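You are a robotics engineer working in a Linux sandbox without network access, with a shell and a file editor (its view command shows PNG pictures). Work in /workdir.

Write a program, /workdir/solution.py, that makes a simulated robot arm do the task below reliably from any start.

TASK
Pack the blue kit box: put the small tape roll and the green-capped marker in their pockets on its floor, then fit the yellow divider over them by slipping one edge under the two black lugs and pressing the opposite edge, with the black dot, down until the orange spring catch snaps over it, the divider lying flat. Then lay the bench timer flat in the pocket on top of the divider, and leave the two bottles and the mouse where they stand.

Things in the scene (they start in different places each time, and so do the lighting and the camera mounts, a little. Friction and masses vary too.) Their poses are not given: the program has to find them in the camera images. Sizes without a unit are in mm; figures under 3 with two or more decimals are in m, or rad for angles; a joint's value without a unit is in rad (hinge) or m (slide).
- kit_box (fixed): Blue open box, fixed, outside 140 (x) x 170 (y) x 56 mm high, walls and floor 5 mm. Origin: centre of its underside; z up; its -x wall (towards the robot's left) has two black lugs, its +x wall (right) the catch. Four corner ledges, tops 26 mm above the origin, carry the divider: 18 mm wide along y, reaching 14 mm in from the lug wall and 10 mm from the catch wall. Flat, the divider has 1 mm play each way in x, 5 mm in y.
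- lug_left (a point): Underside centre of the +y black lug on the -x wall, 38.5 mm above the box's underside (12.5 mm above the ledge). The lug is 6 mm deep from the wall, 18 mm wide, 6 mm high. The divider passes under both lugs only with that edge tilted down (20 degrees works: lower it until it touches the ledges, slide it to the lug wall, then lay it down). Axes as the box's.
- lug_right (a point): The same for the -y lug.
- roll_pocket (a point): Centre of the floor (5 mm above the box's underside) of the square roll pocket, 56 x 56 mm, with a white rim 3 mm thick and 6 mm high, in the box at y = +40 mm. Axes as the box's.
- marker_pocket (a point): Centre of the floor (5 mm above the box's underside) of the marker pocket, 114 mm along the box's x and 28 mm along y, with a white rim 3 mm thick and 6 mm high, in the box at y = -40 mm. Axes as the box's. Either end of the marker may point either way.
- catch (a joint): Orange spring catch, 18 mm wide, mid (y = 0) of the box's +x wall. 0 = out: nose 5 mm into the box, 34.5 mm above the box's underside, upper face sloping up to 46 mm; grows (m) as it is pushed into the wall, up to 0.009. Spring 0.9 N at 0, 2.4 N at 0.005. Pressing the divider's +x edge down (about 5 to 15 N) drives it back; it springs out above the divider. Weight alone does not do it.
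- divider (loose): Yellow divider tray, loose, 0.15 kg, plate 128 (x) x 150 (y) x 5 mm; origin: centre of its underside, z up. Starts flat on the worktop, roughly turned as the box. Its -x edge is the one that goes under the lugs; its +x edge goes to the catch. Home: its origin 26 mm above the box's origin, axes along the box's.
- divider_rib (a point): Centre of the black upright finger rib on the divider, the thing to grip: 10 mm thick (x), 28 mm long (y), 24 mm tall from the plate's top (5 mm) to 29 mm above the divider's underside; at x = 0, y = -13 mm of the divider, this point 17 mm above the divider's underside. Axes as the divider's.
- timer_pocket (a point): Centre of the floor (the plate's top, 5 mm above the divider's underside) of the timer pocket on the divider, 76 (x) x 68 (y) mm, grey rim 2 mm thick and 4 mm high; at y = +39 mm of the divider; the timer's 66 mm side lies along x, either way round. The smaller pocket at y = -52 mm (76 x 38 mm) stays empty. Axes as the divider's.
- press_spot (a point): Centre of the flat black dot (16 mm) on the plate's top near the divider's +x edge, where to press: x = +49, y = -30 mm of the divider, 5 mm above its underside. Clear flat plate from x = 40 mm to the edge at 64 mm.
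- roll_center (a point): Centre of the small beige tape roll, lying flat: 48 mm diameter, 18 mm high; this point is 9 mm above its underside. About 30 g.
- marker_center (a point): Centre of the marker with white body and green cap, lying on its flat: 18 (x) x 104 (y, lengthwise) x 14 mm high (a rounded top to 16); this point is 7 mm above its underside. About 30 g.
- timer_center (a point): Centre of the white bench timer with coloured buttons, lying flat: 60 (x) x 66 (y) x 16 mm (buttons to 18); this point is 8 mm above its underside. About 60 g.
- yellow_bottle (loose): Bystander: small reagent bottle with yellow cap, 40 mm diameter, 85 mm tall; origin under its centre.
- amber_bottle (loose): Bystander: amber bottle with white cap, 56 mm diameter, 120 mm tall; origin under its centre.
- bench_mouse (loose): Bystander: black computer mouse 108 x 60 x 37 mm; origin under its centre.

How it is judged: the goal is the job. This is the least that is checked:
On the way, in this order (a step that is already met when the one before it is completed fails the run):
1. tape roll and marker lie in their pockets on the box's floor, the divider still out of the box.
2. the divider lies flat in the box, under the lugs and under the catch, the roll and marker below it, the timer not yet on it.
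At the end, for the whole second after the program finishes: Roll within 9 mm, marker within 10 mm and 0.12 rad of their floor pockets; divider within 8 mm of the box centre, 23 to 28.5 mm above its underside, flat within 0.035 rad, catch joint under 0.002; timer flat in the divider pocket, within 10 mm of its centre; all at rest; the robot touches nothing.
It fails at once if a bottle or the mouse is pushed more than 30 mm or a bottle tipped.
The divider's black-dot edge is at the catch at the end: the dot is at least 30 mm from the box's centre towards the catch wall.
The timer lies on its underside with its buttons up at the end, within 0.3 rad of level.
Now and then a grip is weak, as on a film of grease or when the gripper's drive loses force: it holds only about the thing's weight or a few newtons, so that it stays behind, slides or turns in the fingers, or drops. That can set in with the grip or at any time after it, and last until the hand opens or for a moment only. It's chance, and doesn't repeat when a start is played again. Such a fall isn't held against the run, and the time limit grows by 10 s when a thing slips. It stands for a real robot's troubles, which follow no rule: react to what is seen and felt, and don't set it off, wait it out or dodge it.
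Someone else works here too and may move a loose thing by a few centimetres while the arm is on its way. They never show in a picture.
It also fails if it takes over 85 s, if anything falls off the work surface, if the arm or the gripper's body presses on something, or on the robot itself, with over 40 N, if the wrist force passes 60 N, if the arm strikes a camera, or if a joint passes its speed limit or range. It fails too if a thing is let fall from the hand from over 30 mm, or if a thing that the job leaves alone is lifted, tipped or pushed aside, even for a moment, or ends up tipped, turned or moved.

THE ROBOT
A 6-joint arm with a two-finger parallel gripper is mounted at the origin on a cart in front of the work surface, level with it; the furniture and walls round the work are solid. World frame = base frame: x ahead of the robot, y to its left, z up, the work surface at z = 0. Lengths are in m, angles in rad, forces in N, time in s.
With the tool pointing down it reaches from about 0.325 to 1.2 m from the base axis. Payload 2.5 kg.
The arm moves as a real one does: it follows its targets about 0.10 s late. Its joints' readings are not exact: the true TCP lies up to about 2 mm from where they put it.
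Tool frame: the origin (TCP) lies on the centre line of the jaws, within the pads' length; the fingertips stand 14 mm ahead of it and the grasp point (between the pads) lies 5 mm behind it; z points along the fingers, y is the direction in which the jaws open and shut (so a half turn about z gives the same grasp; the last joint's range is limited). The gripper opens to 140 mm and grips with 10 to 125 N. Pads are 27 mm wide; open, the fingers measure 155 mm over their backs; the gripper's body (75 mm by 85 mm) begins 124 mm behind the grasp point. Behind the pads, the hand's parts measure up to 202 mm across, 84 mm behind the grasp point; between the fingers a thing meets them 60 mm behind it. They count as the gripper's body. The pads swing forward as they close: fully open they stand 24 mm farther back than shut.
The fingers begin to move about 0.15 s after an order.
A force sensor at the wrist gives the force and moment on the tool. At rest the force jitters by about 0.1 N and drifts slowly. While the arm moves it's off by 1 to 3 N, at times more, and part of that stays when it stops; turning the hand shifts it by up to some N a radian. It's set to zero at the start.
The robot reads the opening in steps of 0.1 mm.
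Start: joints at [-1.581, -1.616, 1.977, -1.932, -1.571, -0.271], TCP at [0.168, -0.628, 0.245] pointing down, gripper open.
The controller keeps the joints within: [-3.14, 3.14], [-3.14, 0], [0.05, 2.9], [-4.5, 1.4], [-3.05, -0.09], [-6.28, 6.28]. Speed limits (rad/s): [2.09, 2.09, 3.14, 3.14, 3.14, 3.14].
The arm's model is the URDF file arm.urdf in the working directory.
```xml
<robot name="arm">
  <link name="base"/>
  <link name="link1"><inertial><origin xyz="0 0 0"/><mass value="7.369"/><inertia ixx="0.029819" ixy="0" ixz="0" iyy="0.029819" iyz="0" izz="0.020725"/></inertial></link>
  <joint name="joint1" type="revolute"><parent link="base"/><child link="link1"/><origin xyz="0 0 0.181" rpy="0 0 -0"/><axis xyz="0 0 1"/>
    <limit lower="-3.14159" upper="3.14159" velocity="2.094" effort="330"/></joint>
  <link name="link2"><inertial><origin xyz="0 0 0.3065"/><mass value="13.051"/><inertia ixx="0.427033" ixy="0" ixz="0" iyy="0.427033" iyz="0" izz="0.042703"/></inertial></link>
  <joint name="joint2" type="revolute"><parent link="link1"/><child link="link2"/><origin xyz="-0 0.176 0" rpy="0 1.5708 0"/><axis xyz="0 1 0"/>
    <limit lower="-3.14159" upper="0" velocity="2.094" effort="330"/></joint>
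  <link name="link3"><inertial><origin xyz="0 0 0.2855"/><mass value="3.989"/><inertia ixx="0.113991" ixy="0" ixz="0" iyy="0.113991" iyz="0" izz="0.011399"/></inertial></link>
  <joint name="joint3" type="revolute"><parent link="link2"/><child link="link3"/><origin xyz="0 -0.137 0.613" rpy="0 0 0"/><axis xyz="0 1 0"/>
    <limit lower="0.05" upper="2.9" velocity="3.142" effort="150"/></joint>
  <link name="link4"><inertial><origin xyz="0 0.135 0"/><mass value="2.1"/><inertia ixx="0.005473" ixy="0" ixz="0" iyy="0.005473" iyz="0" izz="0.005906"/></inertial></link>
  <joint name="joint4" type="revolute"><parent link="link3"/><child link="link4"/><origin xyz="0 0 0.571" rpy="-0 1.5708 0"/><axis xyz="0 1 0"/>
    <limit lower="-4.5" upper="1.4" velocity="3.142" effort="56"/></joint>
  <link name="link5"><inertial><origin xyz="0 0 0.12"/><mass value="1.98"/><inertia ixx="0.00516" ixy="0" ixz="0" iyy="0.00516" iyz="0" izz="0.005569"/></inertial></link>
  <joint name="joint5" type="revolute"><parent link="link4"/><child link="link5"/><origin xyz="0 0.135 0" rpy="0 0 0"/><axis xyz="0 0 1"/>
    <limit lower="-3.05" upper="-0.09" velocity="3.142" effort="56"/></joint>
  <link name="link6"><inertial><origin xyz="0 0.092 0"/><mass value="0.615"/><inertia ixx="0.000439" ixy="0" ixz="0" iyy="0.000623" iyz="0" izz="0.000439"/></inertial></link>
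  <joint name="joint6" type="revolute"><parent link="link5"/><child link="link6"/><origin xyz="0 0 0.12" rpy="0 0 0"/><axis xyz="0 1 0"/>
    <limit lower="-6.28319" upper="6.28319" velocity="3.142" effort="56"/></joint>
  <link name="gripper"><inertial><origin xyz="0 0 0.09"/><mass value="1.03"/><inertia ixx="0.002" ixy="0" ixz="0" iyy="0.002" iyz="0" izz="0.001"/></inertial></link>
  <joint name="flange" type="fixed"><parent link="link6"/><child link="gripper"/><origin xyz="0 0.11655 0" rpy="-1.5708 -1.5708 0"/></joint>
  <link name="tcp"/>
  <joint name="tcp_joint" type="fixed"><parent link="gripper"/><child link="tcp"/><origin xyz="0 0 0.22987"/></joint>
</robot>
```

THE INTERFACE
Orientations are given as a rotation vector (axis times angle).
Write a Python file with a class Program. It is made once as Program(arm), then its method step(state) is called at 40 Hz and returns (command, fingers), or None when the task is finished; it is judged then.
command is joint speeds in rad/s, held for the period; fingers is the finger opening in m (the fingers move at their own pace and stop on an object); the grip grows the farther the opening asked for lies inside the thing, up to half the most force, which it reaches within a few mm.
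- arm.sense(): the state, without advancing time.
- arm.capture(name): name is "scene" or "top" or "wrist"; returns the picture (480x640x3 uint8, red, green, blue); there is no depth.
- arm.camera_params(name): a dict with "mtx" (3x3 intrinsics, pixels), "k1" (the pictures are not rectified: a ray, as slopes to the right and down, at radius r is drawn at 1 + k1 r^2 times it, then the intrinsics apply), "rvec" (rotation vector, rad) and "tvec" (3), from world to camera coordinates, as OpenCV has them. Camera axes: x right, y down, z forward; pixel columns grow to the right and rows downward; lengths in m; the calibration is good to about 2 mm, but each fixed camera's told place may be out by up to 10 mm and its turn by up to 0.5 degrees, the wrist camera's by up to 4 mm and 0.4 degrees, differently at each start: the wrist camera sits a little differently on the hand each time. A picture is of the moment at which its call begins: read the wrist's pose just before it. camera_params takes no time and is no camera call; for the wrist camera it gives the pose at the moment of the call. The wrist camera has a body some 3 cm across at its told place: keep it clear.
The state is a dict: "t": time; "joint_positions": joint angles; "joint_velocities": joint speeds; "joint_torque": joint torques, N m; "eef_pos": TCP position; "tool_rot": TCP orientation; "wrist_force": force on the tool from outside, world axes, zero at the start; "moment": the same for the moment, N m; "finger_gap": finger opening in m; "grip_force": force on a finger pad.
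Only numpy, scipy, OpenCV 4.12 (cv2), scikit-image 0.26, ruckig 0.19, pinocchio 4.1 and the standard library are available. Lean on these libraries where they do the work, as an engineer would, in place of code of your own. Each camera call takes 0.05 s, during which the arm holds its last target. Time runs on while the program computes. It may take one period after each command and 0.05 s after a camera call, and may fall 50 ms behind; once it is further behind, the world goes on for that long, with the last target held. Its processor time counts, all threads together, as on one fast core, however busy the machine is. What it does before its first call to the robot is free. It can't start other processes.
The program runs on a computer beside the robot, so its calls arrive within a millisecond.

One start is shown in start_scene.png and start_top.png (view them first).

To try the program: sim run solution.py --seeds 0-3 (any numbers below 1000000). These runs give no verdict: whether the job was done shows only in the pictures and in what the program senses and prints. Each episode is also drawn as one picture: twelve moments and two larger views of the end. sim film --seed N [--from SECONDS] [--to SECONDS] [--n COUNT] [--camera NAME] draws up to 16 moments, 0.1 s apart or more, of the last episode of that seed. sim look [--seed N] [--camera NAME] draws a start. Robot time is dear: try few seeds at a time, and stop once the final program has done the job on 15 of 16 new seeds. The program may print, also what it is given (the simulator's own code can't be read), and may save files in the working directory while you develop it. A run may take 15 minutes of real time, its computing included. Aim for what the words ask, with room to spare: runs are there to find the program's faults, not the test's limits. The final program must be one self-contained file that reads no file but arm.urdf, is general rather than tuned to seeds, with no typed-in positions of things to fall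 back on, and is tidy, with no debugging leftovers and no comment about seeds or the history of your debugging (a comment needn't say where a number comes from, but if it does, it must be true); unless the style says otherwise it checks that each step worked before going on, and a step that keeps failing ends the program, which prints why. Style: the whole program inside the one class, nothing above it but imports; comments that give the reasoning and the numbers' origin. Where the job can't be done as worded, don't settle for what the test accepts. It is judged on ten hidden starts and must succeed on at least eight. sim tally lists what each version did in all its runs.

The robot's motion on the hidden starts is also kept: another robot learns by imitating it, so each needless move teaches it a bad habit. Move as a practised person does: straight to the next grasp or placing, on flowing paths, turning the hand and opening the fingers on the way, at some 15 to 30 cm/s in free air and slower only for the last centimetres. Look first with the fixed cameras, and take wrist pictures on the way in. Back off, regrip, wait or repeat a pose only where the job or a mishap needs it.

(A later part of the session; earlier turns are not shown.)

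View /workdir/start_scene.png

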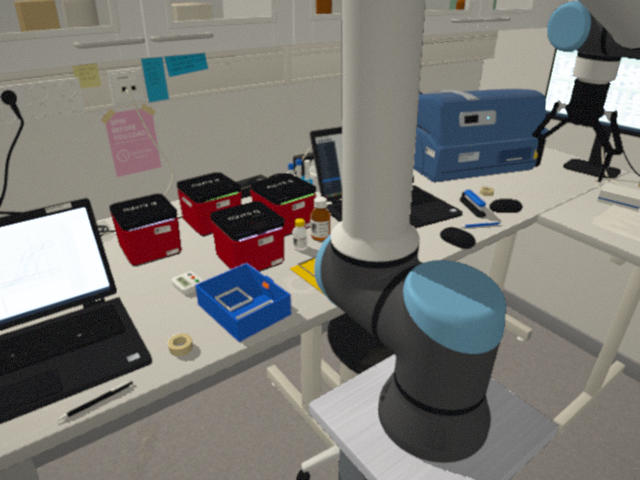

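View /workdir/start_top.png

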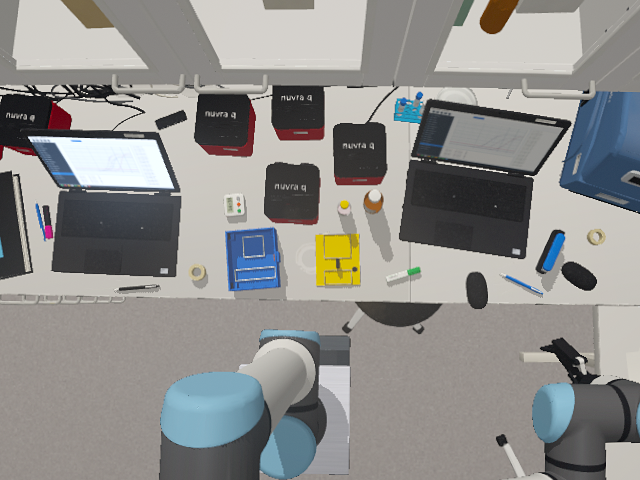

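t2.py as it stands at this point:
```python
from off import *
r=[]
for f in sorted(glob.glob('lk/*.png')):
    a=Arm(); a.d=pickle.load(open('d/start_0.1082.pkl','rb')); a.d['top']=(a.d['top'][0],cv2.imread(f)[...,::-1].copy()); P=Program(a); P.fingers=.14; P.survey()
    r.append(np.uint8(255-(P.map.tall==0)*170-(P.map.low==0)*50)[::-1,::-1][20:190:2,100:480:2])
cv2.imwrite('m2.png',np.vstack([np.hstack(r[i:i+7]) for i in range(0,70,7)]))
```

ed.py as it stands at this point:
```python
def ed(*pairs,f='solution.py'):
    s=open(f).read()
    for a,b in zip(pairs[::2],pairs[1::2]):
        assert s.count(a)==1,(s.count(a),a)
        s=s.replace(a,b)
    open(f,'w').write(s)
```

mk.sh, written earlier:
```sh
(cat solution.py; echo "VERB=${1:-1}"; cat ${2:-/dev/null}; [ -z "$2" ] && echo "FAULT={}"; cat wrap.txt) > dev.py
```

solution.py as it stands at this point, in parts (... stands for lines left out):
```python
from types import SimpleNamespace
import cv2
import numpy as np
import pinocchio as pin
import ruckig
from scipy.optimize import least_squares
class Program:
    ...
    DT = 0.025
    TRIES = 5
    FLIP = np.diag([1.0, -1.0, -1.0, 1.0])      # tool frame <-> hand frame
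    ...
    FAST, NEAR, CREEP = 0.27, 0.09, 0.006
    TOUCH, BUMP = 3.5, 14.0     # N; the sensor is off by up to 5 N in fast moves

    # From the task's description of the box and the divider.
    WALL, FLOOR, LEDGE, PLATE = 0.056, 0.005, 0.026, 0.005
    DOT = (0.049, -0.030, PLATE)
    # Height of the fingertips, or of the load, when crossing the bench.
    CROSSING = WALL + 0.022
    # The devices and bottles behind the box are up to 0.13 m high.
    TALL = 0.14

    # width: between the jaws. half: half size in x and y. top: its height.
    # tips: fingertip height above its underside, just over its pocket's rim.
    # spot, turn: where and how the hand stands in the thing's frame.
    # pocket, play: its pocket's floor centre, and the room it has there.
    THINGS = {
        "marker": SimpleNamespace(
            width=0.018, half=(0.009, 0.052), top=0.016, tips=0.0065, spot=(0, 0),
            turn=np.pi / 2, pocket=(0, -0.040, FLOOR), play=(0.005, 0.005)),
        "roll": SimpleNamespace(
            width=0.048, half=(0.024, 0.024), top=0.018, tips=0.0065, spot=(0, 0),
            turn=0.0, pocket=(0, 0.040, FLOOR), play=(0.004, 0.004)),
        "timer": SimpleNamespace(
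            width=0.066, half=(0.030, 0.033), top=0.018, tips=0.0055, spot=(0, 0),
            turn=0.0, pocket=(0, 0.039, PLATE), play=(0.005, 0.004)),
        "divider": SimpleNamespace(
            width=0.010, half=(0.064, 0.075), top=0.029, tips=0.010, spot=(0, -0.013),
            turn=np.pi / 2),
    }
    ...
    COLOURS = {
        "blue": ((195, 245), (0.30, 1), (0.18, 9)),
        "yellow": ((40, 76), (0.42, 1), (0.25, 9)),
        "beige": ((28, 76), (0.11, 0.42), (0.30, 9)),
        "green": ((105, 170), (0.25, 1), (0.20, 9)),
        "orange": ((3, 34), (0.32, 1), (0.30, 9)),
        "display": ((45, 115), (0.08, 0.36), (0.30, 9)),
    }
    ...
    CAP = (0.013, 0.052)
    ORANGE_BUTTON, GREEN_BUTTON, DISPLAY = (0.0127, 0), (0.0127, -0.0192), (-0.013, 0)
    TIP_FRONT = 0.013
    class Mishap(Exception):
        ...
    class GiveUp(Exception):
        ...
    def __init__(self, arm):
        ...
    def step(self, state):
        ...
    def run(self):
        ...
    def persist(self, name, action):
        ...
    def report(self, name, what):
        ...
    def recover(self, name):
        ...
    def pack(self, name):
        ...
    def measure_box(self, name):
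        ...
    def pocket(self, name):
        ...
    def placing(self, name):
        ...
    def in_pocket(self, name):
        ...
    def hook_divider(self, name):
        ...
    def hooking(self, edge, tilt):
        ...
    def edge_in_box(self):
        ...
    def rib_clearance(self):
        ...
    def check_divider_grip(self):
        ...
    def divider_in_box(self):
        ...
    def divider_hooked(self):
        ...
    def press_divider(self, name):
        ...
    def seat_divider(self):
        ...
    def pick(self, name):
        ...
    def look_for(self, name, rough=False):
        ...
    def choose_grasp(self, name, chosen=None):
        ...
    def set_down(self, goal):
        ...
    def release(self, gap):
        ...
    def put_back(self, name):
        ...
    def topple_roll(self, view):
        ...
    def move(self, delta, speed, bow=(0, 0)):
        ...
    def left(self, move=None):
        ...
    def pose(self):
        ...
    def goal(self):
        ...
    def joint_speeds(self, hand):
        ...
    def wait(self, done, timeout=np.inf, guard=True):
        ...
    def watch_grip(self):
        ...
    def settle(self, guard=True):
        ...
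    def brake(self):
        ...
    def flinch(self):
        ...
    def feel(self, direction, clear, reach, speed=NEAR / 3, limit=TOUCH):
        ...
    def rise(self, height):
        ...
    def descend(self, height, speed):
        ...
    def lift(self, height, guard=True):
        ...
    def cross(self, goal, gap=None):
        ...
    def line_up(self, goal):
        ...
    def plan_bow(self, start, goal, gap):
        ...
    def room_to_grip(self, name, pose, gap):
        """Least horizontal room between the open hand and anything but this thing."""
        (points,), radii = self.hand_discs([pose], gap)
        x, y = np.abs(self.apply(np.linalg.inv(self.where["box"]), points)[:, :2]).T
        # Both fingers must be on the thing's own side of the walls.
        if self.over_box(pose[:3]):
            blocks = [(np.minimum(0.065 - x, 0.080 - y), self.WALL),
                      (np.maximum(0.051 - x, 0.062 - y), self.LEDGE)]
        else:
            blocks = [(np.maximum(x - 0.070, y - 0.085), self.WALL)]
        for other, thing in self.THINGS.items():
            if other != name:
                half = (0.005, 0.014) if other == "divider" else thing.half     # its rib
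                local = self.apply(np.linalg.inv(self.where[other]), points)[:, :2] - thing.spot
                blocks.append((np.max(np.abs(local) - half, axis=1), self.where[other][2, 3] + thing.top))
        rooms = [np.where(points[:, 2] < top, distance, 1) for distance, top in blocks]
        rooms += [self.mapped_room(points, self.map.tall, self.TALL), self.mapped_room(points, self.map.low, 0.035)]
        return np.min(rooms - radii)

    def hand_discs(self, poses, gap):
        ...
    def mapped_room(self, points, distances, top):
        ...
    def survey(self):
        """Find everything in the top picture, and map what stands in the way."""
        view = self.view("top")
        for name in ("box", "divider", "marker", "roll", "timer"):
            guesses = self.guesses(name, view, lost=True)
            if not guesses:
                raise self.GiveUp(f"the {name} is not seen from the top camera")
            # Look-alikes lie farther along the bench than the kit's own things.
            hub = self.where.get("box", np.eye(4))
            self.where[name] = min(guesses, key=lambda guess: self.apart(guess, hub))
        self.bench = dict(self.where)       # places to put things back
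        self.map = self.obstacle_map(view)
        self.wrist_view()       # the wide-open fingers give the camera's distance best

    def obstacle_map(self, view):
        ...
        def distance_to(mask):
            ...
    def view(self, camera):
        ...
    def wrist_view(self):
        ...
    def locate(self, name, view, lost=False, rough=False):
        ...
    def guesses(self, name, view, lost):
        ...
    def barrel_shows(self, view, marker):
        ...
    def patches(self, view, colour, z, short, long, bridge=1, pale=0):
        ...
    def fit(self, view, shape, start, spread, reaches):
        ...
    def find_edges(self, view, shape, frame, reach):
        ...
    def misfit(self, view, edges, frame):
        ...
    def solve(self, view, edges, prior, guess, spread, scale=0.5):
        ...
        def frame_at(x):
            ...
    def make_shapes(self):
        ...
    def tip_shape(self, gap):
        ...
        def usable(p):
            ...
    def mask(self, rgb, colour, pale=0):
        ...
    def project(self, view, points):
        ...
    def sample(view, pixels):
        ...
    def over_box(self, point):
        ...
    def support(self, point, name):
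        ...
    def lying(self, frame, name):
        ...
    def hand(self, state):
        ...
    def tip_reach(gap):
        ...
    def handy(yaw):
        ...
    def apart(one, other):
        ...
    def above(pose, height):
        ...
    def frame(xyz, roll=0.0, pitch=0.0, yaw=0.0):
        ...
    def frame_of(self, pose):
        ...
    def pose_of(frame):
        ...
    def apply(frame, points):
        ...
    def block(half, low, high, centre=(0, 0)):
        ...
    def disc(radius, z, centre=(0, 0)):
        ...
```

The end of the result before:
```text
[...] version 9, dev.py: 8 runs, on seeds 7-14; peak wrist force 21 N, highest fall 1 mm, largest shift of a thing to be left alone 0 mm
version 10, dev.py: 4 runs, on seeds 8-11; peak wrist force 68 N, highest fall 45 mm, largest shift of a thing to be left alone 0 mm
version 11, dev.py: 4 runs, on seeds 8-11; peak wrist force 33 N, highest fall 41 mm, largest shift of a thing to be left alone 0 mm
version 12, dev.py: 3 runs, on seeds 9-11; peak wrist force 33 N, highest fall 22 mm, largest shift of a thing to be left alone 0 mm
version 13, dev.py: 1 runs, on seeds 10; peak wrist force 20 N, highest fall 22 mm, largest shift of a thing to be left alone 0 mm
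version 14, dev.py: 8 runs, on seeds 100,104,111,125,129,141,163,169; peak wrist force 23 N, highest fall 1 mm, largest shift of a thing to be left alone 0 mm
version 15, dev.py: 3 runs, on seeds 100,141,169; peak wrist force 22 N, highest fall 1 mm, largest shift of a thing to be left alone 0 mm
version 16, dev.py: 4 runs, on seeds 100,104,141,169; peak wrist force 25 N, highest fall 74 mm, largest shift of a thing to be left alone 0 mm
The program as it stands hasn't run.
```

```bash
cd /workdir && sim run solution.py --seeds 1000-1007
```

```text
seed 1000: stopped at 9.97 s: the force at the wrist passed 60 N (9.97 s)
  peaks (forces smoothed over 0.04 s; joint_speed as a share of its limit): {'wrist_N': 66.53, 'joint_speed': 0.32}; upsets: ['roll was moved 30 mm at 7.7 s']
  printed:
    9.9 s, roll: the hand met something unexpected
seed 1001: ran (33.1 s)
  peaks (forces smoothed over 0.04 s; joint_speed as a share of its limit): {'wrist_N': 19.43, 'joint_speed': 0.59}; upsets: ['roll was moved 31 mm at 5.7 s']
seed 1002: ran (34.83 s)
  peaks (forces smoothed over 0.04 s; joint_speed as a share of its limit): {'wrist_N': 20.43, 'joint_speed': 0.46}
seed 1003: ran (32.02 s)
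  peaks (forces smoothed over 0.04 s; joint_speed as a share of its limit): {'wrist_N': 19.95, 'joint_speed': 0.69}; upsets: ['roll was moved 34 mm at 5.4 s']
seed 1004: ran (31.9 s)
  peaks (forces smoothed over 0.04 s; joint_speed as a share of its limit): {'wrist_N': 18.65, 'joint_speed': 0.59}; upsets: ['roll was moved 32 mm at 5.4 s']
seed 1005: ran (32.72 s, 0.05 s of it while the program computed)
  peaks (forces smoothed over 0.04 s; joint_speed as a share of its limit): {'wrist_N': 20.66, 'joint_speed': 0.64}
seed 1006: ran (34.43 s)
  peaks (forces smoothed over 0.04 s; joint_speed as a share of its limit): {'wrist_N': 19.39, 'joint_speed': 0.48}; upsets: ['roll was moved 27 mm at 8.0 s']
seed 1007: ran (40.53 s, 0.1 s of it while the program computed)
  peaks (forces smoothed over 0.04 s; joint_speed as a share of its limit): {'wrist_N': 19.88, 'joint_speed': 0.51}; upsets: ['roll was moved 19 mm at 7.6 s']
  printed:
    18.9 s, divider: it has slipped in the fingers
seed 1000 drawn, picture: /workdir/pics/film_66_1000.png
seed 1001 drawn, picture: /workdir/pics/film_66_1001.png
seed 1002 drawn, picture: /workdir/pics/film_66_1002.png
seed 1003 drawn, picture: /workdir/pics/film_66_1003.png
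seed 1004 drawn, picture: /workdir/pics/film_66_1004.png
seed 1005 drawn, picture: /workdir/pics/film_66_1005.png
seed 1006 drawn, picture: /workdir/pics/film_66_1006.png
seed 1007 drawn, picture: /workdir/pics/film_66_1007.png
8 run
```

```bash
cd /workdir && sim film --seed 1000 --from 7.4 --to 10 --n 16 --camera wrist; cat mk.sh wrap.txt; cat rp.py pl.py
```

View /workdir/pics/film_66_1000.png

```text
picture: /workdir/pics/part_1_1000.png
(cat solution.py; echo "VERB=${1:-1}"; cat ${2:-/dev/null}; [ -z "$2" ] && echo "FAULT={}"; cat wrap.txt) > dev.py

import pickle, time as _time
_Base = Program
class Program(_Base):
    def __init__(s, arm):
        super().__init__(arm); s.f=None; s.slow=[]
    def mm(s,f):
        p=s.pose_of(f); return np.round(np.r_[p[:3]*1000,np.degrees(p[3:])],1).tolist()
    def say(s,*a): print('   [%.2f]'%s.state['t'],*a)
    def step(s, st):
        if s.f is None:
            k='%.4f'%abs(s.arm.camera_params('top')['tvec'][0]); s.f=open('d/run_%s.pkl'%k,'wb'); print('log',k); s.key=k
        r=super().step(st)
        F=FAULT.get(s.key)
        if F and r is not None:
            for f in F:
                if s.held==f['n'] and 't0' not in f: f['t0']=st['t']
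                if 't0' in f and 'on' not in f and s.held==f['n'] and st['t']-f['t0']>=f['at']: f['on']=st['t']; s.say('INJECT',f,s.mm(s.hand(st)))
                if 'on' in f and st['t']-f['on']<f['dur']: r=(r[0],s.THINGS[f['n']].width+f['open'])
        pickle.dump(('s',st,s.pose(),s.fingers,s.held,s.force),s.f); s.f.flush()
        return r
    def view(s,cam):
        A=s.arm; real=A
        class W:
            def sense(_): _.st=real.sense(); return _.st
            def camera_params(_,n): _.p=real.camera_params(n); return _.p
            def capture(_,n):
                im=real.capture(n); pickle.dump(('p',n,_.st,_.p,im,s.held,s.fingers,dict(s.where)),s.f); return im
        s.arm=W()
        try: return super().view(cam)
        finally: s.arm=A
    def locate(s,name,view,lost=False,rough=False):
        r=super().locate(name,view,lost,rough)
        if VERB or not r: s.say('locate',name,r,s.mm(s.where[name]),'inbox' ,s.mm(np.linalg.inv(s.where['box'])@s.where[name]) if s.over_box(s.where[name][:3,3]) and name!='box' else '')
        return r
    def feel(s,*a,**k):
        r=yield from super().feel(*a,**k)
        s.say('feel',r,'F',np.round(s.force,1),'obj' ,s.mm(np.linalg.inv(s.where['box'])@s.hand(s.state)@np.linalg.inv(s.grasp)) if s.held else s.mm(s.hand(s.state))[2], np.round(1000*s.edge_in_box(),1) if s.held=='divider' else '')
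        return r
    def pick(s,n):
        yield from super().pick(n)
        if VERB: s.say('picked',n,'gap %.1f F %.0f'%(1000*s.state['finger_gap'],s.state['grip_force']),'mount',s.mm(s.mount))
    def check_divider_grip(s):
        g=s.grasp
        try: super().check_divider_grip()
        finally: s.say('inhand',s.mm(g@np.linalg.inv(s.grasp)))
    def plan_bow(s,*a):
        r=super().plan_bow(*a)
        if r is None or np.any(r): s.say('bow',r)
        return r
from off import *
def load(k):
    f=open(f'd/run_{k}.pkl','rb'); S=[];Pi=[]
    try:
        while 1:
            r=pickle.load(f); (S if r[0]=='s' else Pi).append(r[1:])
    except Exception: pass
    return S,Pi
def replay(k):
    S,Pi=load(k); a=Arm(); P=Program(a); P.fingers=.14
    a.d={'st':Pi[0][1],'top':Pi[0][2:4],'wrist':Pi[1][2:4]}; P.survey(); V=[]
    for n,st,p,im,held,fing,where in Pi[2:]:
        a.d={'st':st,n:(p,im)}; P.held=held; P.fingers=fing
        v=P.wrist_view() if n=='wrist' else P.view(n); v.t=st['t']; v.where=where; v.raw=im; v.held=held
        v.told=v.from_world@v.hand@np.linalg.inv(P.mount); V.append(v)
    return S,P,V
def sheet(V,f='m.png',cols=4,sc=.75):
    o=[]
    for i,v in enumerate(V):
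        im=cv2.resize(v.raw[...,::-1],None,fx=sc,fy=sc); cv2.putText(im,'%.2f'%v.t,(5,20),0,.7,(255,0,255),2); o.append(im)
    while len(o)%cols: o.append(o[0]*0)
    cv2.imwrite(f,np.vstack([np.hstack(o[i:i+cols]) for i in range(0,len(o),cols)]))
def trace(S,a,b,n=1):
    for st,p,f,h,F in S[::n]:
        if a<=st['t']<=b: print('%.3f'%st['t'],'cmd',np.r_[p[:3]*1000,np.degrees(p[3:])],'pos',st['eef_pos']*1000,'F',st['wrist_force'],'dF',F,'fing %.1f gap %.1f grip %.1f'%(f*1000,st['finger_gap']*1000,st['grip_force']),h)
from rp import *
def plot(S,f='m2.png'):
    t=np.array([s[0]['t'] for s in S]); p=np.array([s[0]['eef_pos'] for s in S]); F=np.array([s[0]['wrist_force'] for s in S])
    v=np.r_[0,np.linalg.norm(np.diff(p,axis=0),axis=1)/np.diff(t)]
    rows=[('speed 0..0.4',[v],0,.4),('z 0..0.25',[p[:,2]],0,.25),('F -10..30',F.T,-10,30),('gap 0..100, grip',[[s[0]['finger_gap']*1000 for s in S],[s[0]['grip_force'] for s in S]],0,100)]
    W=1900;o=np.full((250*4,W,3),255,np.uint8)
    for k in range(int(t[-1])+1): x=int(k/t[-1]*W); o[:,x:x+1]=220; cv2.putText(o,str(k),(x,995),0,.4,(0,0,0))
    for i,(n,ys,a,b) in enumerate(rows):
        cv2.putText(o,n,(5,250*i+15),0,.5,(0,0,0)); o[250*i+245]=150
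        for y,c in zip(ys,((255,0,0),(0,150,0),(0,0,255))): cv2.polylines(o,[np.c_[t/t[-1]*W,250*i+245-(np.array(y)-a)/(b-a)*240].astype(np.int32)],False,c)
    cv2.imwrite(f,o)
```

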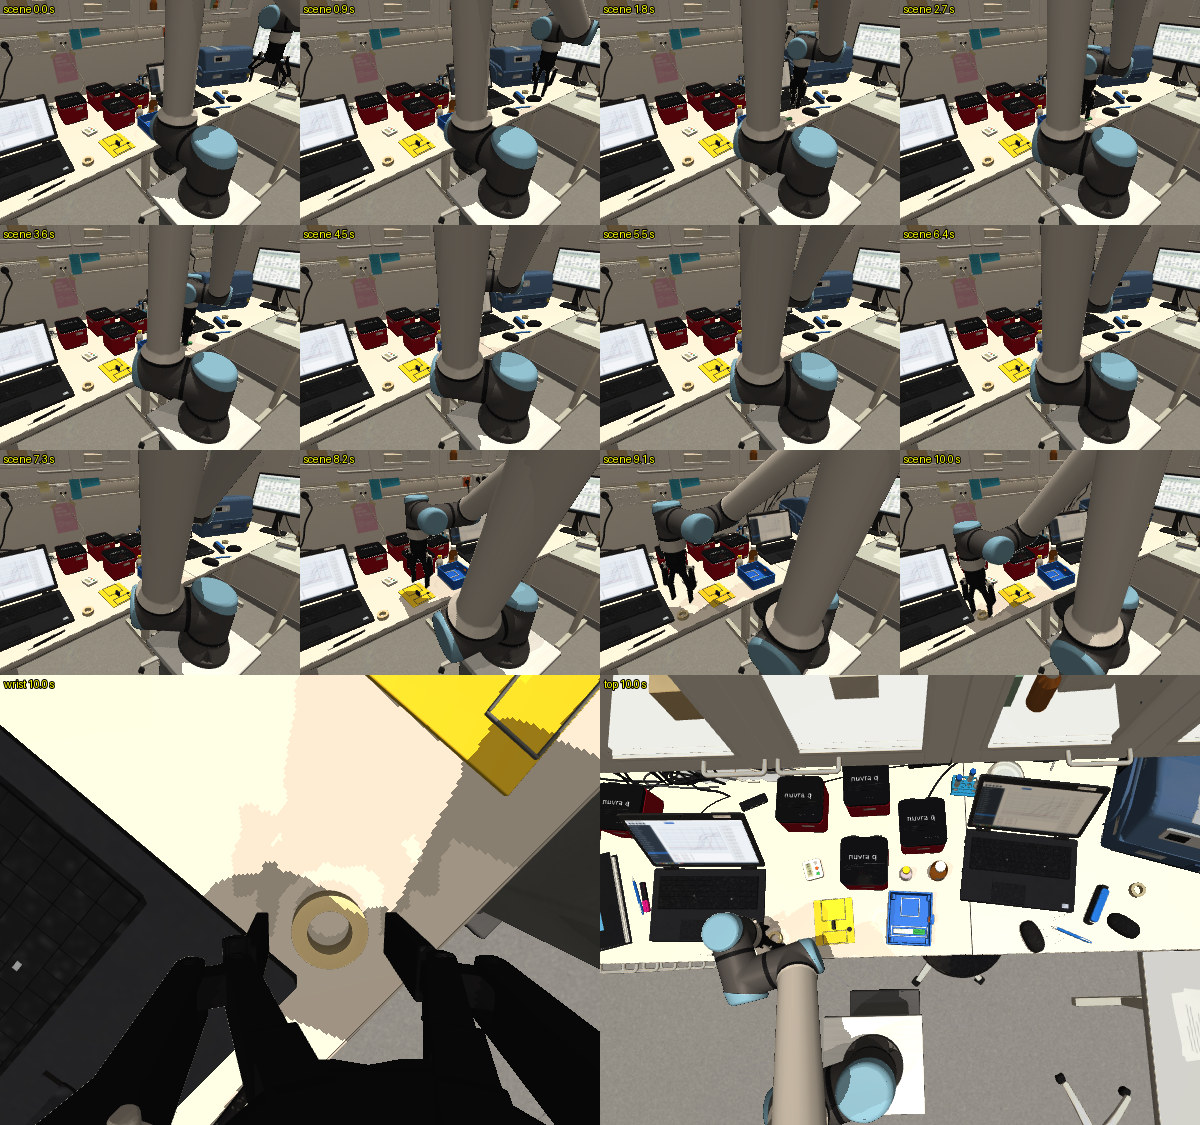

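```bash
cd /workdir && sh mk.sh 1 && sim run dev.py --seeds 1000; cat off.py
```

```text
seed 1000: stopped at 9.97 s: the force at the wrist passed 60 N (9.97 s)
  peaks (forces smoothed over 0.04 s; joint_speed as a share of its limit): {'wrist_N': 66.53, 'joint_speed': 0.32}; upsets: ['roll was moved 30 mm at 7.7 s']
  printed:
    log 0.0790
       [1.90] locate marker True [424.6, -321.9, 0.0, 0.0, -0.0, 166.4] inbox 
       [2.38] locate marker True [424.3, -322.1, 0.0, 0.0, -0.0, 166.6] inbox 
       [3.35] picked marker gap 16.2 F 34 mount [0.7, -0.6, 0.8, -0.0, -0.0, -0.0]
       [4.67] locate box True [457.2, -127.9, 0.0, 0.0, 0.0, -93.8] inbox 
       [5.15] locate box True [457.5, -127.4, 0.0, 0.0, 0.0, -93.8] inbox 
       [6.40] feel True F [-0.   0.5  4.2] obj [-0.0, -40.0, 5.2, -0.0, -0.0, -90.0] 
       [6.95] locate box True [457.6, -127.1, 0.0, 0.0, 0.0, -93.8] inbox 
       [6.95] locate marker True [417.5, -124.9, 5.0, 0.0, -0.0, 176.0] inbox [0.4, -40.2, 5.0, 0.0, 0.0, -90.2]
       [8.72] locate roll True [405.3, 313.9, 0.0, 0.0, 0.0, -13.6] inbox 
       [9.40] locate roll True [404.9, 314.3, 0.0, 0.0, 0.0, -11.8] inbox 
    9.9 s, roll: the hand met something unexpected
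seed 1000 drawn, picture: /workdir/pics/film_67_1000.png
1 run
import glob,time,pickle,numpy as np,cv2
from solution import Program
np.set_printoptions(precision=1,suppress=True,linewidth=200)
class Arm:
    def sense(s): return s.d['st']
    def camera_params(s,n): return s.d[n][0]
    def capture(s,n): return s.d[n][1]
def mm(P,f): p=P.pose_of(f); return np.r_[p[:3]*1000,np.degrees(p[3:])]
def start(f):
    a=Arm(); a.d=pickle.load(open(f,'rb')); P=Program(a); P.fingers=.14; P.survey(); return a,P
if __name__=='__main__':
    maps=[]
    for f in sorted(glob.glob('d/start*')):
        t=time.process_time()
        try: a,P=start(f)
        except Exception as e:
            import traceback; traceback.print_exc(); continue
        print(f,'%.2f'%(time.process_time()-t),*[f'{k} {mm(P,v)[[0,1,5]].round()}' for k,v in P.where.items()],mm(P,P.mount),len(P.tip_edges[0]))
        maps.append(np.uint8(255-(P.map.tall==0)*120-(P.map.low==0)*60)[::-1,::-1])
    cv2.imwrite('m.png',np.vstack([np.hstack(maps[i:i+3]) for i in range(0,len(maps)-2,3)]))
    a,P=start('d/start_0.0942.pkl')
    log,pics=pickle.load(open('d/fly.pkl','rb'))
    for tag,p,st,im in pics[1:]:
        a.d={'st':st,'wrist':(p,im)}; P.fingers=st['finger_gap']
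        t=time.process_time(); v=P.wrist_view(); print(tag,mm(P,v.hand),'mount',mm(P,P.mount),'%.3f'%(time.process_time()-t))
        for n in P.where:
            t=time.process_time()
            if P.locate(n,v): print('     ',n,mm(P,P.where[n]),'%.3f'%(time.process_time()-t))
def overlay(P,v,name,frame,reach=3):
    e,vis=P.find_edges(v,P.shapes[name],frame,reach); m=P.misfit(v,e,frame)
    o=cv2.resize(np.uint8(np.clip(v.image*220,0,255))[...,::-1],None,fx=1.5,fy=1.5)
    for p,r in zip(e[:,3:5],m): cv2.circle(o,tuple(np.round((p+.5)*1.5-.5).astype(int).tolist()),2,(0,255,0) if abs(r)<1.5 else (0,0,255),-1)
    cv2.putText(o,f'{name} {len(e)}/{vis} good {np.sum(abs(m)<1.5)} rms {np.median(abs(m)):.2f}',(5,20),0,.7,(255,0,255),2)
    return o
```

```bash
cd /workdir && cat > t1.py <<'E'
from rp import *
S,P,V=replay('0.0790')
trace(S,9.3,10,2)
_,Pi=load('0.0790')
P.where=dict(V[-1].where)
a=np.uint8(255-(P.map.tall==0)*120-(P.map.low==0)*60)
a=cv2.cvtColor(cv2.resize(a,None,fx=3,fy=3,interpolation=0),cv2.COLOR_GRAY2BGR)
def px(p): 
    c=(p[:2]-P.where['box'][:2,3]+P.map.box-P.map.corner)/P.map.cell*3; return (int(c[1]),int(c[0]))
cv2.circle(a,px(P.where['roll'][:3,3]),24,(0,0,255))
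pose=S[-4][1]
pts,r=P.hand_discs([pose],S[-4][2])
for p,q in zip(pts[0],r): cv2.circle(a,px(p),int(q*1000),(255,0,0))
print(P.room_to_grip('roll',pose,S[-4][2]),pose, P.map.box,P.where['box'][:2,3])
a=a[::-1,::-1][:750,:1280]
cv2.imwrite('m.png',np.vstack([a,np.hstack([Pi[0][3][...,::-1],V[-1].raw[...,::-1]])]))
E
python t1.py
```

View /workdir/m.png

```text
9.300 cmd [405.3 313.9  65.    0.    0.  -48.8] pos [406.8 312.6  79.9] F [-0.6  1.6 -0.6] dF [-0.1  0.  -0.7] fing 72.0 gap 72.0 grip 0.0 None
9.350 cmd [405.3 313.9  58.9   0.    0.  -48.8] pos [405.9 313.5  73.7] F [-0.1  0.6  0.4] dF [ 0.3 -0.9  0.4] fing 72.0 gap 72.0 grip 0.0 None
9.400 cmd [405.3 313.9  54.3   0.    0.  -48.8] pos [405.6 313.8  67.2] F [-0.5  0.7  0.8] dF [-0.1 -0.8  0.8] fing 72.0 gap 72.0 grip 0.0 None
9.500 cmd [405.1 314.1  51.2   0.    0.  -48.8] pos [405.  313.7  57.7] F [-0.7  1.6 -0.7] dF [-0.2  0.3 -0.4] fing 72.0 gap 72.0 grip 0.0 None
9.550 cmd [404.9 314.3  48.5   0.    0.  -48.8] pos [405.1 313.9  54.9] F [0.4 1.5 0.3] dF [0.8 0.2 0.5] fing 72.0 gap 72.0 grip 0.0 None
9.600 cmd [404.9 314.3  45.2   0.    0.  -48.8] pos [405.1 314.   52.1] F [-0.4  2.3  0.7] dF [0.  0.8 0.8] fing 72.0 gap 72.0 grip 0.0 None
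9.650 cmd [404.9 314.3  41.    0.    0.  -48.8] pos [405.  314.2  49.3] F [-0.2  1.6  0.8] dF [0.2 0.1 0.7] fing 72.0 gap 72.0 grip 0.0 None
9.700 cmd [404.9 314.3  36.6   0.    0.  -48.8] pos [405.  314.3  46. ] F [0.3 1.7 0.4] dF [0.7 0.1 0.2] fing 72.0 gap 72.0 grip 0.0 None
9.750 cmd [404.9 314.3  32.1   0.    0.  -48.8] pos [405.  314.3  42.2] F [-0.6  0.8  0.2] dF [-0.2 -0.7 -0. ] fing 72.0 gap 72.0 grip 0.0 None
9.800 cmd [404.9 314.3  27.6   0.    0.  -48.8] pos [405.  314.3  37.9] F [-0.6  1.1  0.6] dF [-0.3 -0.4  0.3] fing 72.0 gap 72.0 grip 0.0 None
9.850 cmd [404.9 314.3  23.5   0.    0.  -48.8] pos [405.  314.3  33.5] F [-1.4  0.8  0.6] dF [-1.  -0.6  0.3] fing 72.0 gap 72.0 grip 0.0 None
9.900 cmd [404.9 314.3  20.5   0.    0.  -48.8] pos [405.  314.3  29. ] F [-2.1  0.4  4.3] dF [-1.6 -0.8  3.9] fing 72.0 gap 72.0 grip 2.8 None
9.950 cmd [405.3 314.5  27.5   0.1  -0.  -48.8] pos [406.3 314.9  26.3] F [-29.2  -8.3  86.6] dF [-27.2  -9.   80.6] fing 72.0 gap 72.0 grip 43.5 None
0.013999999225139618 [ 0.4  0.3  0.   0.   0.  -0.9] [ 0.5 -0.1] [ 0.5 -0.1]
```

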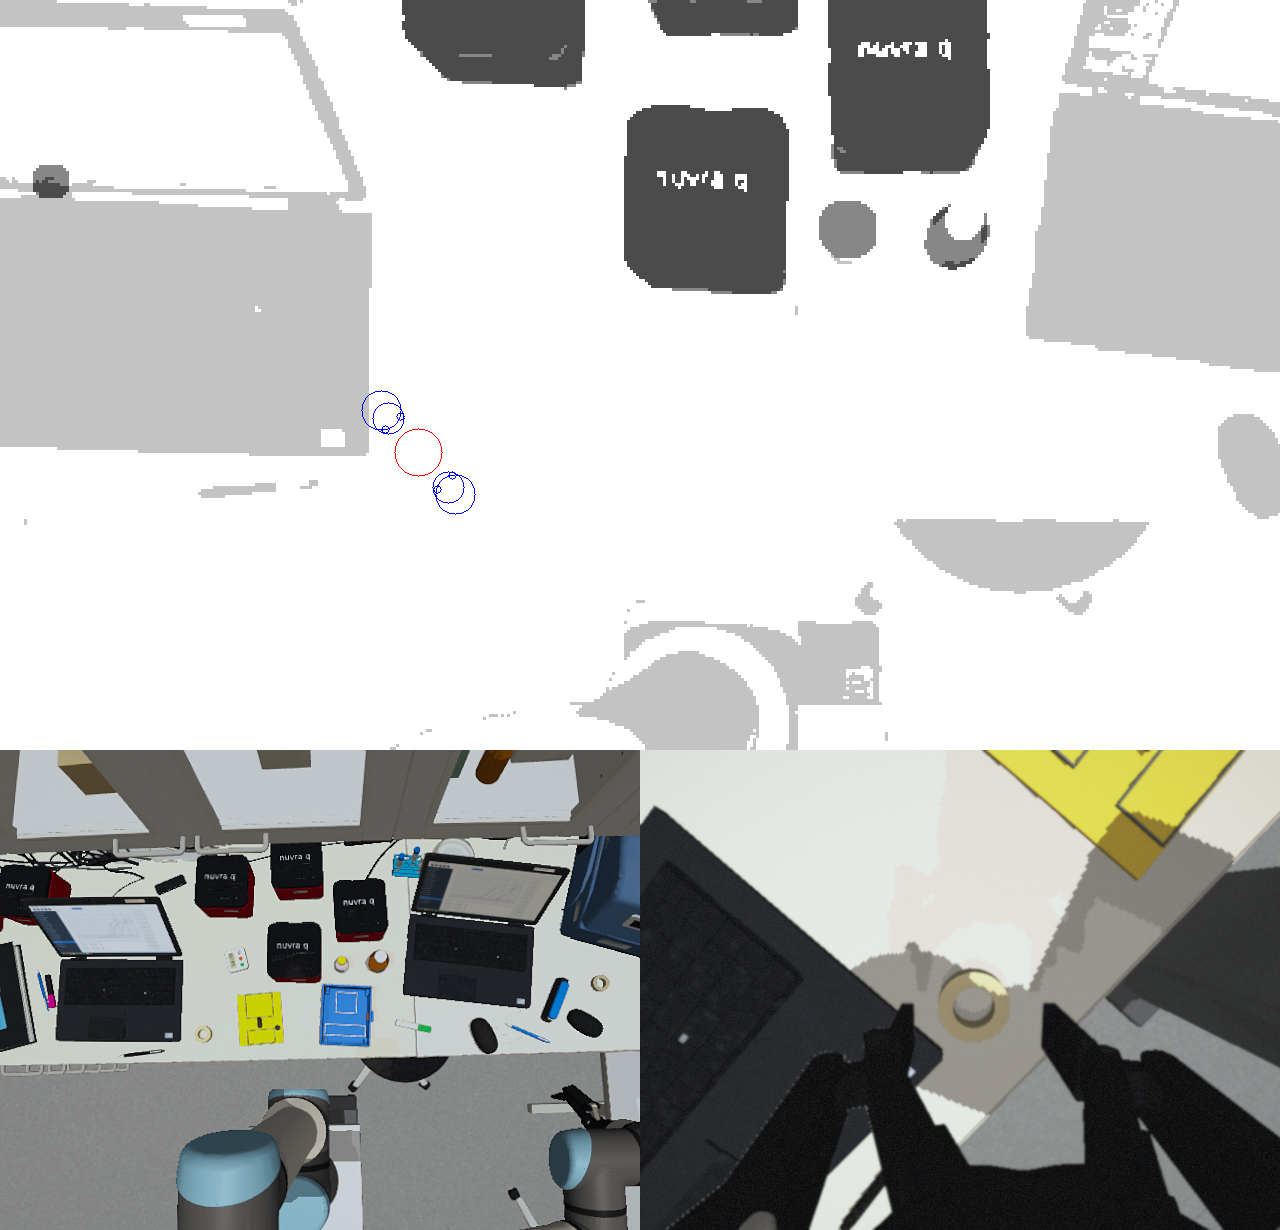

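```bash
cd /workdir && cat > t2.py <<'E'
from rp import *
import os
for f in sorted(glob.glob('d/run_*.pkl')):
    k=f[6:-4]
    try:
        S,Pi=load(k); a=Arm(); P=Program(a); P.fingers=.14
        a.d={'st':Pi[0][1],'top':Pi[0][2:4],'wrist':Pi[1][2:4]}; P.survey()
    except Exception as e: continue
    top=dict(P.where); out=[]
    box=Pi[-1][6]['box']; off=box[:2,3]-top['box'][:2,3]
    for n in ('marker','divider','timer','roll'):
        w=[p[6][n] for p in Pi if p[4]==n]
        if w: out.append(f"{n} {1000*(w[0][:2,3]-top[n][:2,3]-off)}")
    print(k,'boxoff',off*1000,*out)
S,P,V=replay('0.0790'); v=V[-1]
W=np.linalg.inv(v.from_world)
for z in (0,.019):
  for px in ((15,57),(302,303),(150,172)):
    s=cv2.undistortPoints(np.float64([[px]]),v.matrix,v.lens)[0,0]; r=W[:3,:3]@np.r_[s,1]
    print(z,1000*(W[:3,3]+r*(z-W[2,3])/r[2]))
print(P.map.box*1000, v.where['box'][:2,3]*1000, np.linalg.inv(P.view.__self__.frame((0,0,0)))[:1])
E
python t2.py; ls lk | head -3; grep -l "lk/" *.py
```

```text
0.0790 boxoff [-5.9  0.7] marker [-0.5 -3.6]
0.0896 boxoff [-9.3 -2.7] marker [ 1.9 -1. ] divider [-0.8 -3.8] roll [-18. -31.]
0.0910 boxoff [-5.3  1.6] marker [ 2.2 -3.5] divider [-1.2 -3.7]
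0.0914 boxoff [-3.  15.7] marker [-3.4 -3.3] divider [ 1.5 -5.9]
0.0916 boxoff [ 0.6 -6. ] marker [ 2.5 -3.2] divider [ 2.  -3.8] roll [ 3.4 -2.3]
0.0942 boxoff [-9.6  0.7] marker [ 3.4 -0.8] divider [ 0.3 -3.2] roll [ 15.6 -10.8]
0.0953 boxoff [11.6  4.2] marker [ 0.3 -7.9] divider [-2.4 -6.6]
0.0973 boxoff [-10.9  -0.1] marker [ 5.4 -4.1] divider [-1.2 -4. ]
0.1006 boxoff [6.1 3.3] marker [ 1.5 -7.7] divider [ 1.5 -6.5] roll [ 0.5 -0.2]
0.1028 boxoff [-1.1  3.4] marker [ 1.6 -4.6] divider [ 0.1 -2.3] roll [-2.7 -1.4]
0.1082 boxoff [-2.3 12.5] marker [ 3.7 -1.8] divider [ 1.4 -4.3] roll [-11.3  16.5]
0.1091 boxoff [-0.7  9. ] marker [ 1.6 -3.6] divider [-0.5 -5. ]
0.1095 boxoff [7.7 5.8] marker [-2.2 -0.7] divider [-2.3 -2.9]
0.1116 boxoff [5.8 0.7] marker [-1.1 -6. ] divider [-5.  78.5]
0.1142 boxoff [12.7  7.1] marker [  1.3 361.7] divider [-1.1 -6. ]
0.1150 boxoff [-0.5  0.4] marker [ 3.6 -4.9] divider [ 5.1 89.8]
0.1249 boxoff [-2.6 -3.1] marker [ 3.3 -3.3] divider [-0.6 -3.7] roll [-1.2 -3. ]
0.1283 boxoff [-4.8  3.3] marker [ 0.8 -0.8] divider [ 1.6 -3. ] roll [ 2.4 -2.8]
0.1346 boxoff [0.9 7.7] marker [ 2.9 -3.4] divider [-1.7 -4. ] roll [-1.6 -2.6]
0.1355 boxoff [3.3 4.8] marker [2.5 0. ] divider [ 1.6 -3.7]
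0.1410 boxoff [ 5.  10.4] marker [ 1.4 -3.7] divider [-0.3 -3.6]
0.1499 boxoff [ 5.4 19.4] marker [-3.1 -4.1] divider [-2.3 -4.4]
0 [649.5 353.3   0. ]
0 [396.1 357.4   0. ]
0 [536.7 354.6   0. ]
0.019 [636.5 348.   19. ]
0.019 [400.5 351.8  19. ]
0.019 [531.5 349.1  19. ]
[ 463.5 -127.9] [ 457.6 -127.1] [[1. 0. 0. 0.]]
100.png
101.png
102.png
```

```bash
cd /workdir && grep -l "lk" *.py *.sh 2>/dev/null; cat > t3.py <<'E'
from rp import *
for f in sorted(glob.glob('d/run_*.pkl')):
    k=f[6:-4]
    try:
        S,Pi=load(k); a=Arm(); P=Program(a); P.fingers=.14
        a.d={'st':Pi[0][1],'top':Pi[0][2:4],'wrist':Pi[1][2:4]}; P.survey()
    except Exception as e: continue
    b0=P.where['box']; ok=P.locate('box',P.view('top'))
    top=dict(P.where); out=[]
    box=Pi[-1][6]['box']; off=box[:2,3]-top['box'][:2,3]
    for n in ('marker','divider','roll'):
        w=[p[6][n] for p in Pi if p[4]==n]
        if w: out.append(f"{n} {1000*(w[0][:2,3]-top[n][:2,3]-off)}")
    print(k,ok,'moved',1000*(top['box']-b0)[:2,3],'yaw err %.1f %.1f'%(mm(P,b0)[5]-mm(P,box)[5],mm(P,top['box'])[5]-mm(P,box)[5]),*out)
E
python t3.py; ls *.py
```

```text
0.0790 True moved [0.4 3.1] yaw err -0.4 -0.4 marker [-0.1 -0.5]
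0.0896 True moved [0.3 1.7] yaw err 2.2 0.5 marker [2.2 0.7] divider [-0.5 -2.1] roll [-17.7 -29.3]
0.0910 True moved [1.1 4.6] yaw err 0.0 0.2 marker [3.3 1.1] divider [-0.1  0.9]
0.0914 True moved [-0.4  4.9] yaw err -0.6 -0.7 marker [-3.8  1.6] divider [ 1.1 -1. ]
0.0916 True moved [0.2 2.8] yaw err 0.5 0.5 marker [ 2.7 -0.5] divider [ 2.2 -1. ] roll [3.6 0.4]
0.0942 True moved [-0.2  5.8] yaw err -0.4 -0.4 marker [3.2 5. ] divider [0.1 2.6] roll [15.3 -5. ]
0.0953 True moved [0.4 5.5] yaw err 0.2 0.1 marker [ 0.8 -2.4] divider [-2.  -1.1]
0.0973 True moved [0.7 3.2] yaw err -0.3 -0.3 marker [ 6.2 -0.9] divider [-0.5 -0.8]
0.1006 True moved [0.5 4.6] yaw err -0.7 -0.7 marker [ 2.  -3.1] divider [ 2.1 -1.9] roll [1.1 4.4]
0.1028 True moved [0.1 2.9] yaw err -0.5 -0.4 marker [ 1.7 -1.7] divider [0.1 0.6] roll [-2.7  1.5]
0.1082 True moved [-1.   3.2] yaw err -1.1 0.2 marker [2.7 1.4] divider [ 0.4 -1. ] roll [-12.3  19.7]
0.1091 True moved [0.2 5.5] yaw err -0.2 -0.3 marker [1.8 1.8] divider [-0.3  0.5]
0.1095 True moved [0.4 5.2] yaw err -0.5 -0.1 marker [-1.8  4.4] divider [-2.   2.3]
0.1116 True moved [0.3 4.5] yaw err 0.4 0.0 marker [-0.8 -1.5] divider [-4.7 82.9]
0.1142 True moved [0.5 5.7] yaw err -0.0 0.0 marker [  1.8 367.4] divider [-0.6 -0.3]
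0.1150 True moved [0.3 4.3] yaw err -0.4 -0.5 marker [ 3.9 -0.6] divider [ 5.4 94.2]
0.1249 True moved [0.2 3. ] yaw err -0.3 -0.4 marker [ 3.4 -0.3] divider [-0.4 -0.6] roll [-1. -0.]
0.1283 True moved [-0.4  2.4] yaw err 0.1 -0.0 marker [0.4 1.6] divider [ 1.2 -0.6] roll [ 2.  -0.4]
0.1346 True moved [0.5 4.3] yaw err 0.2 0.1 marker [3.4 0.9] divider [-1.2  0.4] roll [-1.1  1.7]
0.1355 True moved [-0.4  2.6] yaw err 0.5 0.6 marker [2.1 2.6] divider [ 1.2 -1.1]
0.1410 True moved [0.2 3.1] yaw err -0.1 -0.1 marker [ 1.6 -0.6] divider [-0.1 -0.5]
0.1499 True moved [2.  4.4] yaw err 0.3 -0.0 marker [-1.1  0.3] divider [-0.4 -0. ]
ba.py
dev.py
ed.py
meas.py
off.py
pl.py
probe.py
probe2.py
rp.py
solution.py
t.py
t1.py
t2.py
t3.py
u.py
```

```bash
cd /workdir && cat > e1.py <<'E'
from ed import ed
ed('''        self.bench = dict(self.where)       # places to put things back
''','''        self.locate("box", view)            # the map is tied to it
        self.bench = dict(self.where)       # places to put things back
''')
ed('''        rooms += [self.mapped_room(points, self.map.tall, self.TALL), self.mapped_room(points, self.map.low, 0.035)]
''','''        for distances, top in ((self.map.tall, self.TALL), (self.map.low, 0.035)):
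            rooms.append(self.mapped_room(points, distances, top) - self.MAP_ERROR)
''')
ed('''    TALL = 0.14
''','''    TALL = 0.14
    # The obstacle map is off by up to 6 mm from wrist pictures, and has 3 mm cells.
    MAP_ERROR = 0.009
''')
E
python e1.py; python -c "
import cv2;print(cv2.imread('lk/100.png').shape)"
cat > t4.py <<'E'
from rp import *
S,Pi=load('0.0790')
res={n:[] for n in ('marker','roll','timer','divider')}
for f in sorted(glob.glob('lk/*.png')):
    im=cv2.resize(cv2.imread(f)[...,::-1],(640,480),interpolation=cv2.INTER_AREA)
    a=Arm(); P=Program(a); P.fingers=.14
    a.d={'st':Pi[0][1],'top':(Pi[0][2],im),'wrist':Pi[1][2:4]}; P.survey(); P.rest=P.pose_of(P.hand(Pi[0][1]))
    line=f
    for n in ('marker','roll','divider','timer'):
        w=P.where[n]; rs=[]
        for d in [0]+[.035]*8:
            ang=len(rs)*np.pi/4; P.where[n]=P.frame((d*np.cos(ang),d*np.sin(ang),0))@w
            g,gap,wd=P.choose_grasp(n); rs.append(P.room_to_grip(n,g,gap)*1000)
        res[n].append(rs); line+=f'  {n} {rs[0]:.0f}/{min(rs):.0f}@{45*np.argmin(rs)}'
        P.where[n]=P.where['box']
        if n!='divider': P.where[n]=P.where['box']@P.frame((0,0,0))
    print(line)
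for n,r in res.items(): r=np.array(r); print(n,'unmoved',np.percentile(r[:,0],[0,10,50]),'moved',np.percentile(r[:,1:],[0,1,5,10,50]))
E
python t4.py
```

```text
(480, 640, 3)
lk/100.png  marker 36/8@180  roll 44/24@45  divider 93/60@360  timer 5/-15@180
lk/101.png  marker 22/-4@180  roll 35/25@270  divider 88/52@360  timer 56/20@90
lk/102.png  marker 35/5@180  roll 24/7@225  divider 91/55@360  timer 47/12@270
lk/103.png  marker 49/14@180  roll 38/29@45  divider 93/60@360  timer 55/19@270
lk/104.png  marker 45/9@180  roll 45/22@270  divider 95/59@360  timer 3/-19@225
lk/105.png  marker 29/2@180  roll 35/9@225  divider 88/52@180  timer 50/17@90
lk/106.png  marker 26/-1@180  roll 45/18@270  divider 89/53@360  timer 65/30@45
lk/107.png  marker 20/-7@180  roll 35/25@90  divider 93/57@180  timer 5/-22@180
lk/108.png  marker 21/-6@180  roll 41/26@90  divider 88/52@180  timer 4/-19@225
lk/109.png  marker 26/-1@180  roll 40/15@90  divider 96/60@360  timer 58/22@270
lk/110.png  marker 38/8@180  roll 40/32@45  divider 83/50@360  timer 38/5@360
lk/111.png  marker 42/6@180  roll 42/25@225  divider 96/60@180  timer 50/17@90
lk/112.png  marker 41/5@180  roll 40/9@270  divider 83/50@180  timer 24/2@180
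lk/113.png  marker 22/-5@180  roll 44/11@270  divider 89/53@360  timer 50/14@90
lk/114.png  marker 28/3@180  roll 43/34@270  divider 91/55@360  timer 62/26@90
lk/115.png  marker 24/-3@180  roll 46/25@315  divider 83/49@90  timer 69/33@45
lk/116.png  marker 50/14@180  roll 39/18@270  divider 96/61@180  timer 48/15@270
lk/117.png  marker 43/10@180  roll 38/19@90  divider 88/55@180  timer 8/-19@180
lk/118.png  marker 32/5@135  roll 39/25@270  divider 85/49@360  timer 56/23@90
lk/119.png  marker 35/8@180  roll 17/1@225  divider 87/54@180  timer 51/16@270
lk/120.png  marker 26/-1@180  roll 18/-1@225  divider 93/57@360  timer 70/41@270
lk/121.png  marker 33/6@135  roll 27/3@225  divider 87/54@360  timer 53/17@90
lk/122.png  marker 23/-4@180  roll 29/5@270  divider 88/52@360  timer 60/26@270
lk/123.png  marker 26/-1@180  roll 45/28@270  divider 95/59@360  timer 61/26@90
lk/124.png  marker 29/2@180  roll 39/3@270  divider 90/54@360  timer 49/13@90
lk/125.png  marker 47/11@180  roll 14/0@225  divider 91/63@180  timer 59/26@90
lk/126.png  marker 32/5@135  roll 41/26@45  divider 87/51@180  timer 40/7@360
lk/127.png  marker 32/5@180  roll 35/15@270  divider 93/61@180  timer 61/25@45
lk/128.png  marker 44/8@180  roll 48/19@270  divider 71/35@180  timer 41/5@90
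lk/129.png  marker 35/8@180  roll 35/15@270  divider 97/64@360  timer 71/35@90
lk/130.png  marker 23/-4@180  roll 45/30@270  divider 94/58@360  timer 70/34@45
lk/131.png  marker 17/-10@180  roll 16/2@225  divider 88/56@180  timer 56/22@45
lk/132.png  marker 42/6@180  roll 41/36@270  divider 95/59@360  timer 45/9@90
lk/133.png  marker 41/5@180  roll 19/0@225  divider 90/57@180  timer 44/11@90
lk/134.png  marker 32/5@180  roll 36/29@45  divider 87/51@360  timer 32/-2@270
lk/135.png  marker 44/8@180  roll 34/8@270  divider 83/47@180  timer 56/20@90
lk/136.png  marker 38/8@180  roll 38/23@90  divider 85/52@360  timer 10/-11@180
lk/137.png  marker 38/8@180  roll 35/23@45  divider 92/57@180  timer 5/-12@225
lk/138.png  marker 30/3@180  roll 46/25@315  divider 86/50@360  timer 60/25@270
lk/139.png  marker 47/14@360  roll 40/16@270  divider 86/50@180  timer 25/-3@270
lk/140.png  marker 31/5@135  roll 18/2@225  divider 92/56@360  timer 44/10@270
lk/141.png  marker 40/5@180  roll 39/34@270  divider 94/59@90  timer 56/20@90
lk/142.png  marker 41/5@180  roll 35/16@270  divider 103/70@360  timer 53/17@90
lk/143.png  marker 44/11@180  roll 44/20@270  divider 82/49@360  timer 15/-11@180
lk/144.png  marker 23/-4@180  roll 35/32@45  divider 85/49@360  timer 63/30@270
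lk/145.png  marker 41/5@180  roll 23/5@225  divider 91/55@360  timer 62/26@90
lk/146.png  marker 29/2@180  roll 41/26@45  divider 92/59@360  timer 12/-12@180
lk/147.png  marker 17/-10@180  roll 38/32@45  divider 87/51@360  timer 31/-0@270
lk/148.png  marker 26/-1@180  roll 43/34@270  divider 95/59@360  timer 54/21@90
lk/149.png  marker 43/11@180  roll 37/16@270  divider 93/57@180  timer 44/8@90
lk/150.png  marker 41/5@180  roll 37/21@225  divider 86/50@360  timer 50/14@90
lk/151.png  marker 41/5@180  roll 41/5@270  divider 89/56@360  timer 69/36@90
lk/152.png  marker 49/13@180  roll 32/11@270  divider 99/66@360  timer 44/8@90
lk/153.png  marker 47/14@180  roll 25/3@225  divider 95/59@360  timer -1/-1@0
lk/154.png  marker 35/8@135  roll 29/6@225  divider 97/61@180  timer 57/23@270
lk/155.png  marker 25/-2@180  roll 41/31@270  divider 93/61@180  timer 34/1@270
lk/156.png  marker 47/11@180  roll 39/7@270  divider 94/58@360  timer 57/24@90
lk/157.png  marker 41/5@180  roll 35/32@45  divider 97/64@360  timer 31/-2@270
lk/158.png  marker 20/-7@180  roll 37/20@90  divider 83/47@360  timer 39/10@360
lk/159.png  marker 33/6@180  roll 37/20@315  divider 85/49@360  timer 56/20@90
lk/160.png  marker 35/8@180  roll 35/27@90  divider 100/64@360  timer 55/22@270
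lk/161.png  marker 32/5@180  roll 48/32@270  divider 100/64@360  timer 47/14@90
lk/162.png  marker 44/8@180  roll 39/19@270  divider 94/61@90  timer 63/27@45
lk/163.png  marker 27/0@180  roll 39/11@270  divider 87/54@180  timer 46/18@45
lk/164.png  marker 41/5@180  roll 45/32@225  divider 90/57@360  timer 28/1@360
lk/165.png  marker 35/8@135  roll 31/10@225  divider 97/61@180  timer 55/25@45
lk/166.png  marker 40/11@180  roll 39/29@90  divider 94/61@360  timer 49/16@360
lk/167.png  marker 23/-4@180  roll 38/27@90  divider 94/58@360  timer 7/-20@180
lk/168.png  marker 21/-4@180  roll 41/23@45  divider 96/60@180  timer 34/7@360
lk/169.png  marker 35/5@135  roll 38/23@90  divider 91/55@180  timer 27/-6@270
marker unmoved [17.  22.3 35. ] moved [-10.   -4.2   2.    5.   26.9]
roll unmoved [14.2 23.7 38. ] moved [-1.4  2.6  9.1 16.  35. ]
timer unmoved [-1.   8.1 49.7] moved [-21.7 -14.8  -0.4   7.   32. ]
divider unmoved [71.  84.8 91.1] moved [35.  49.  54.1 57.1 74.6]
```

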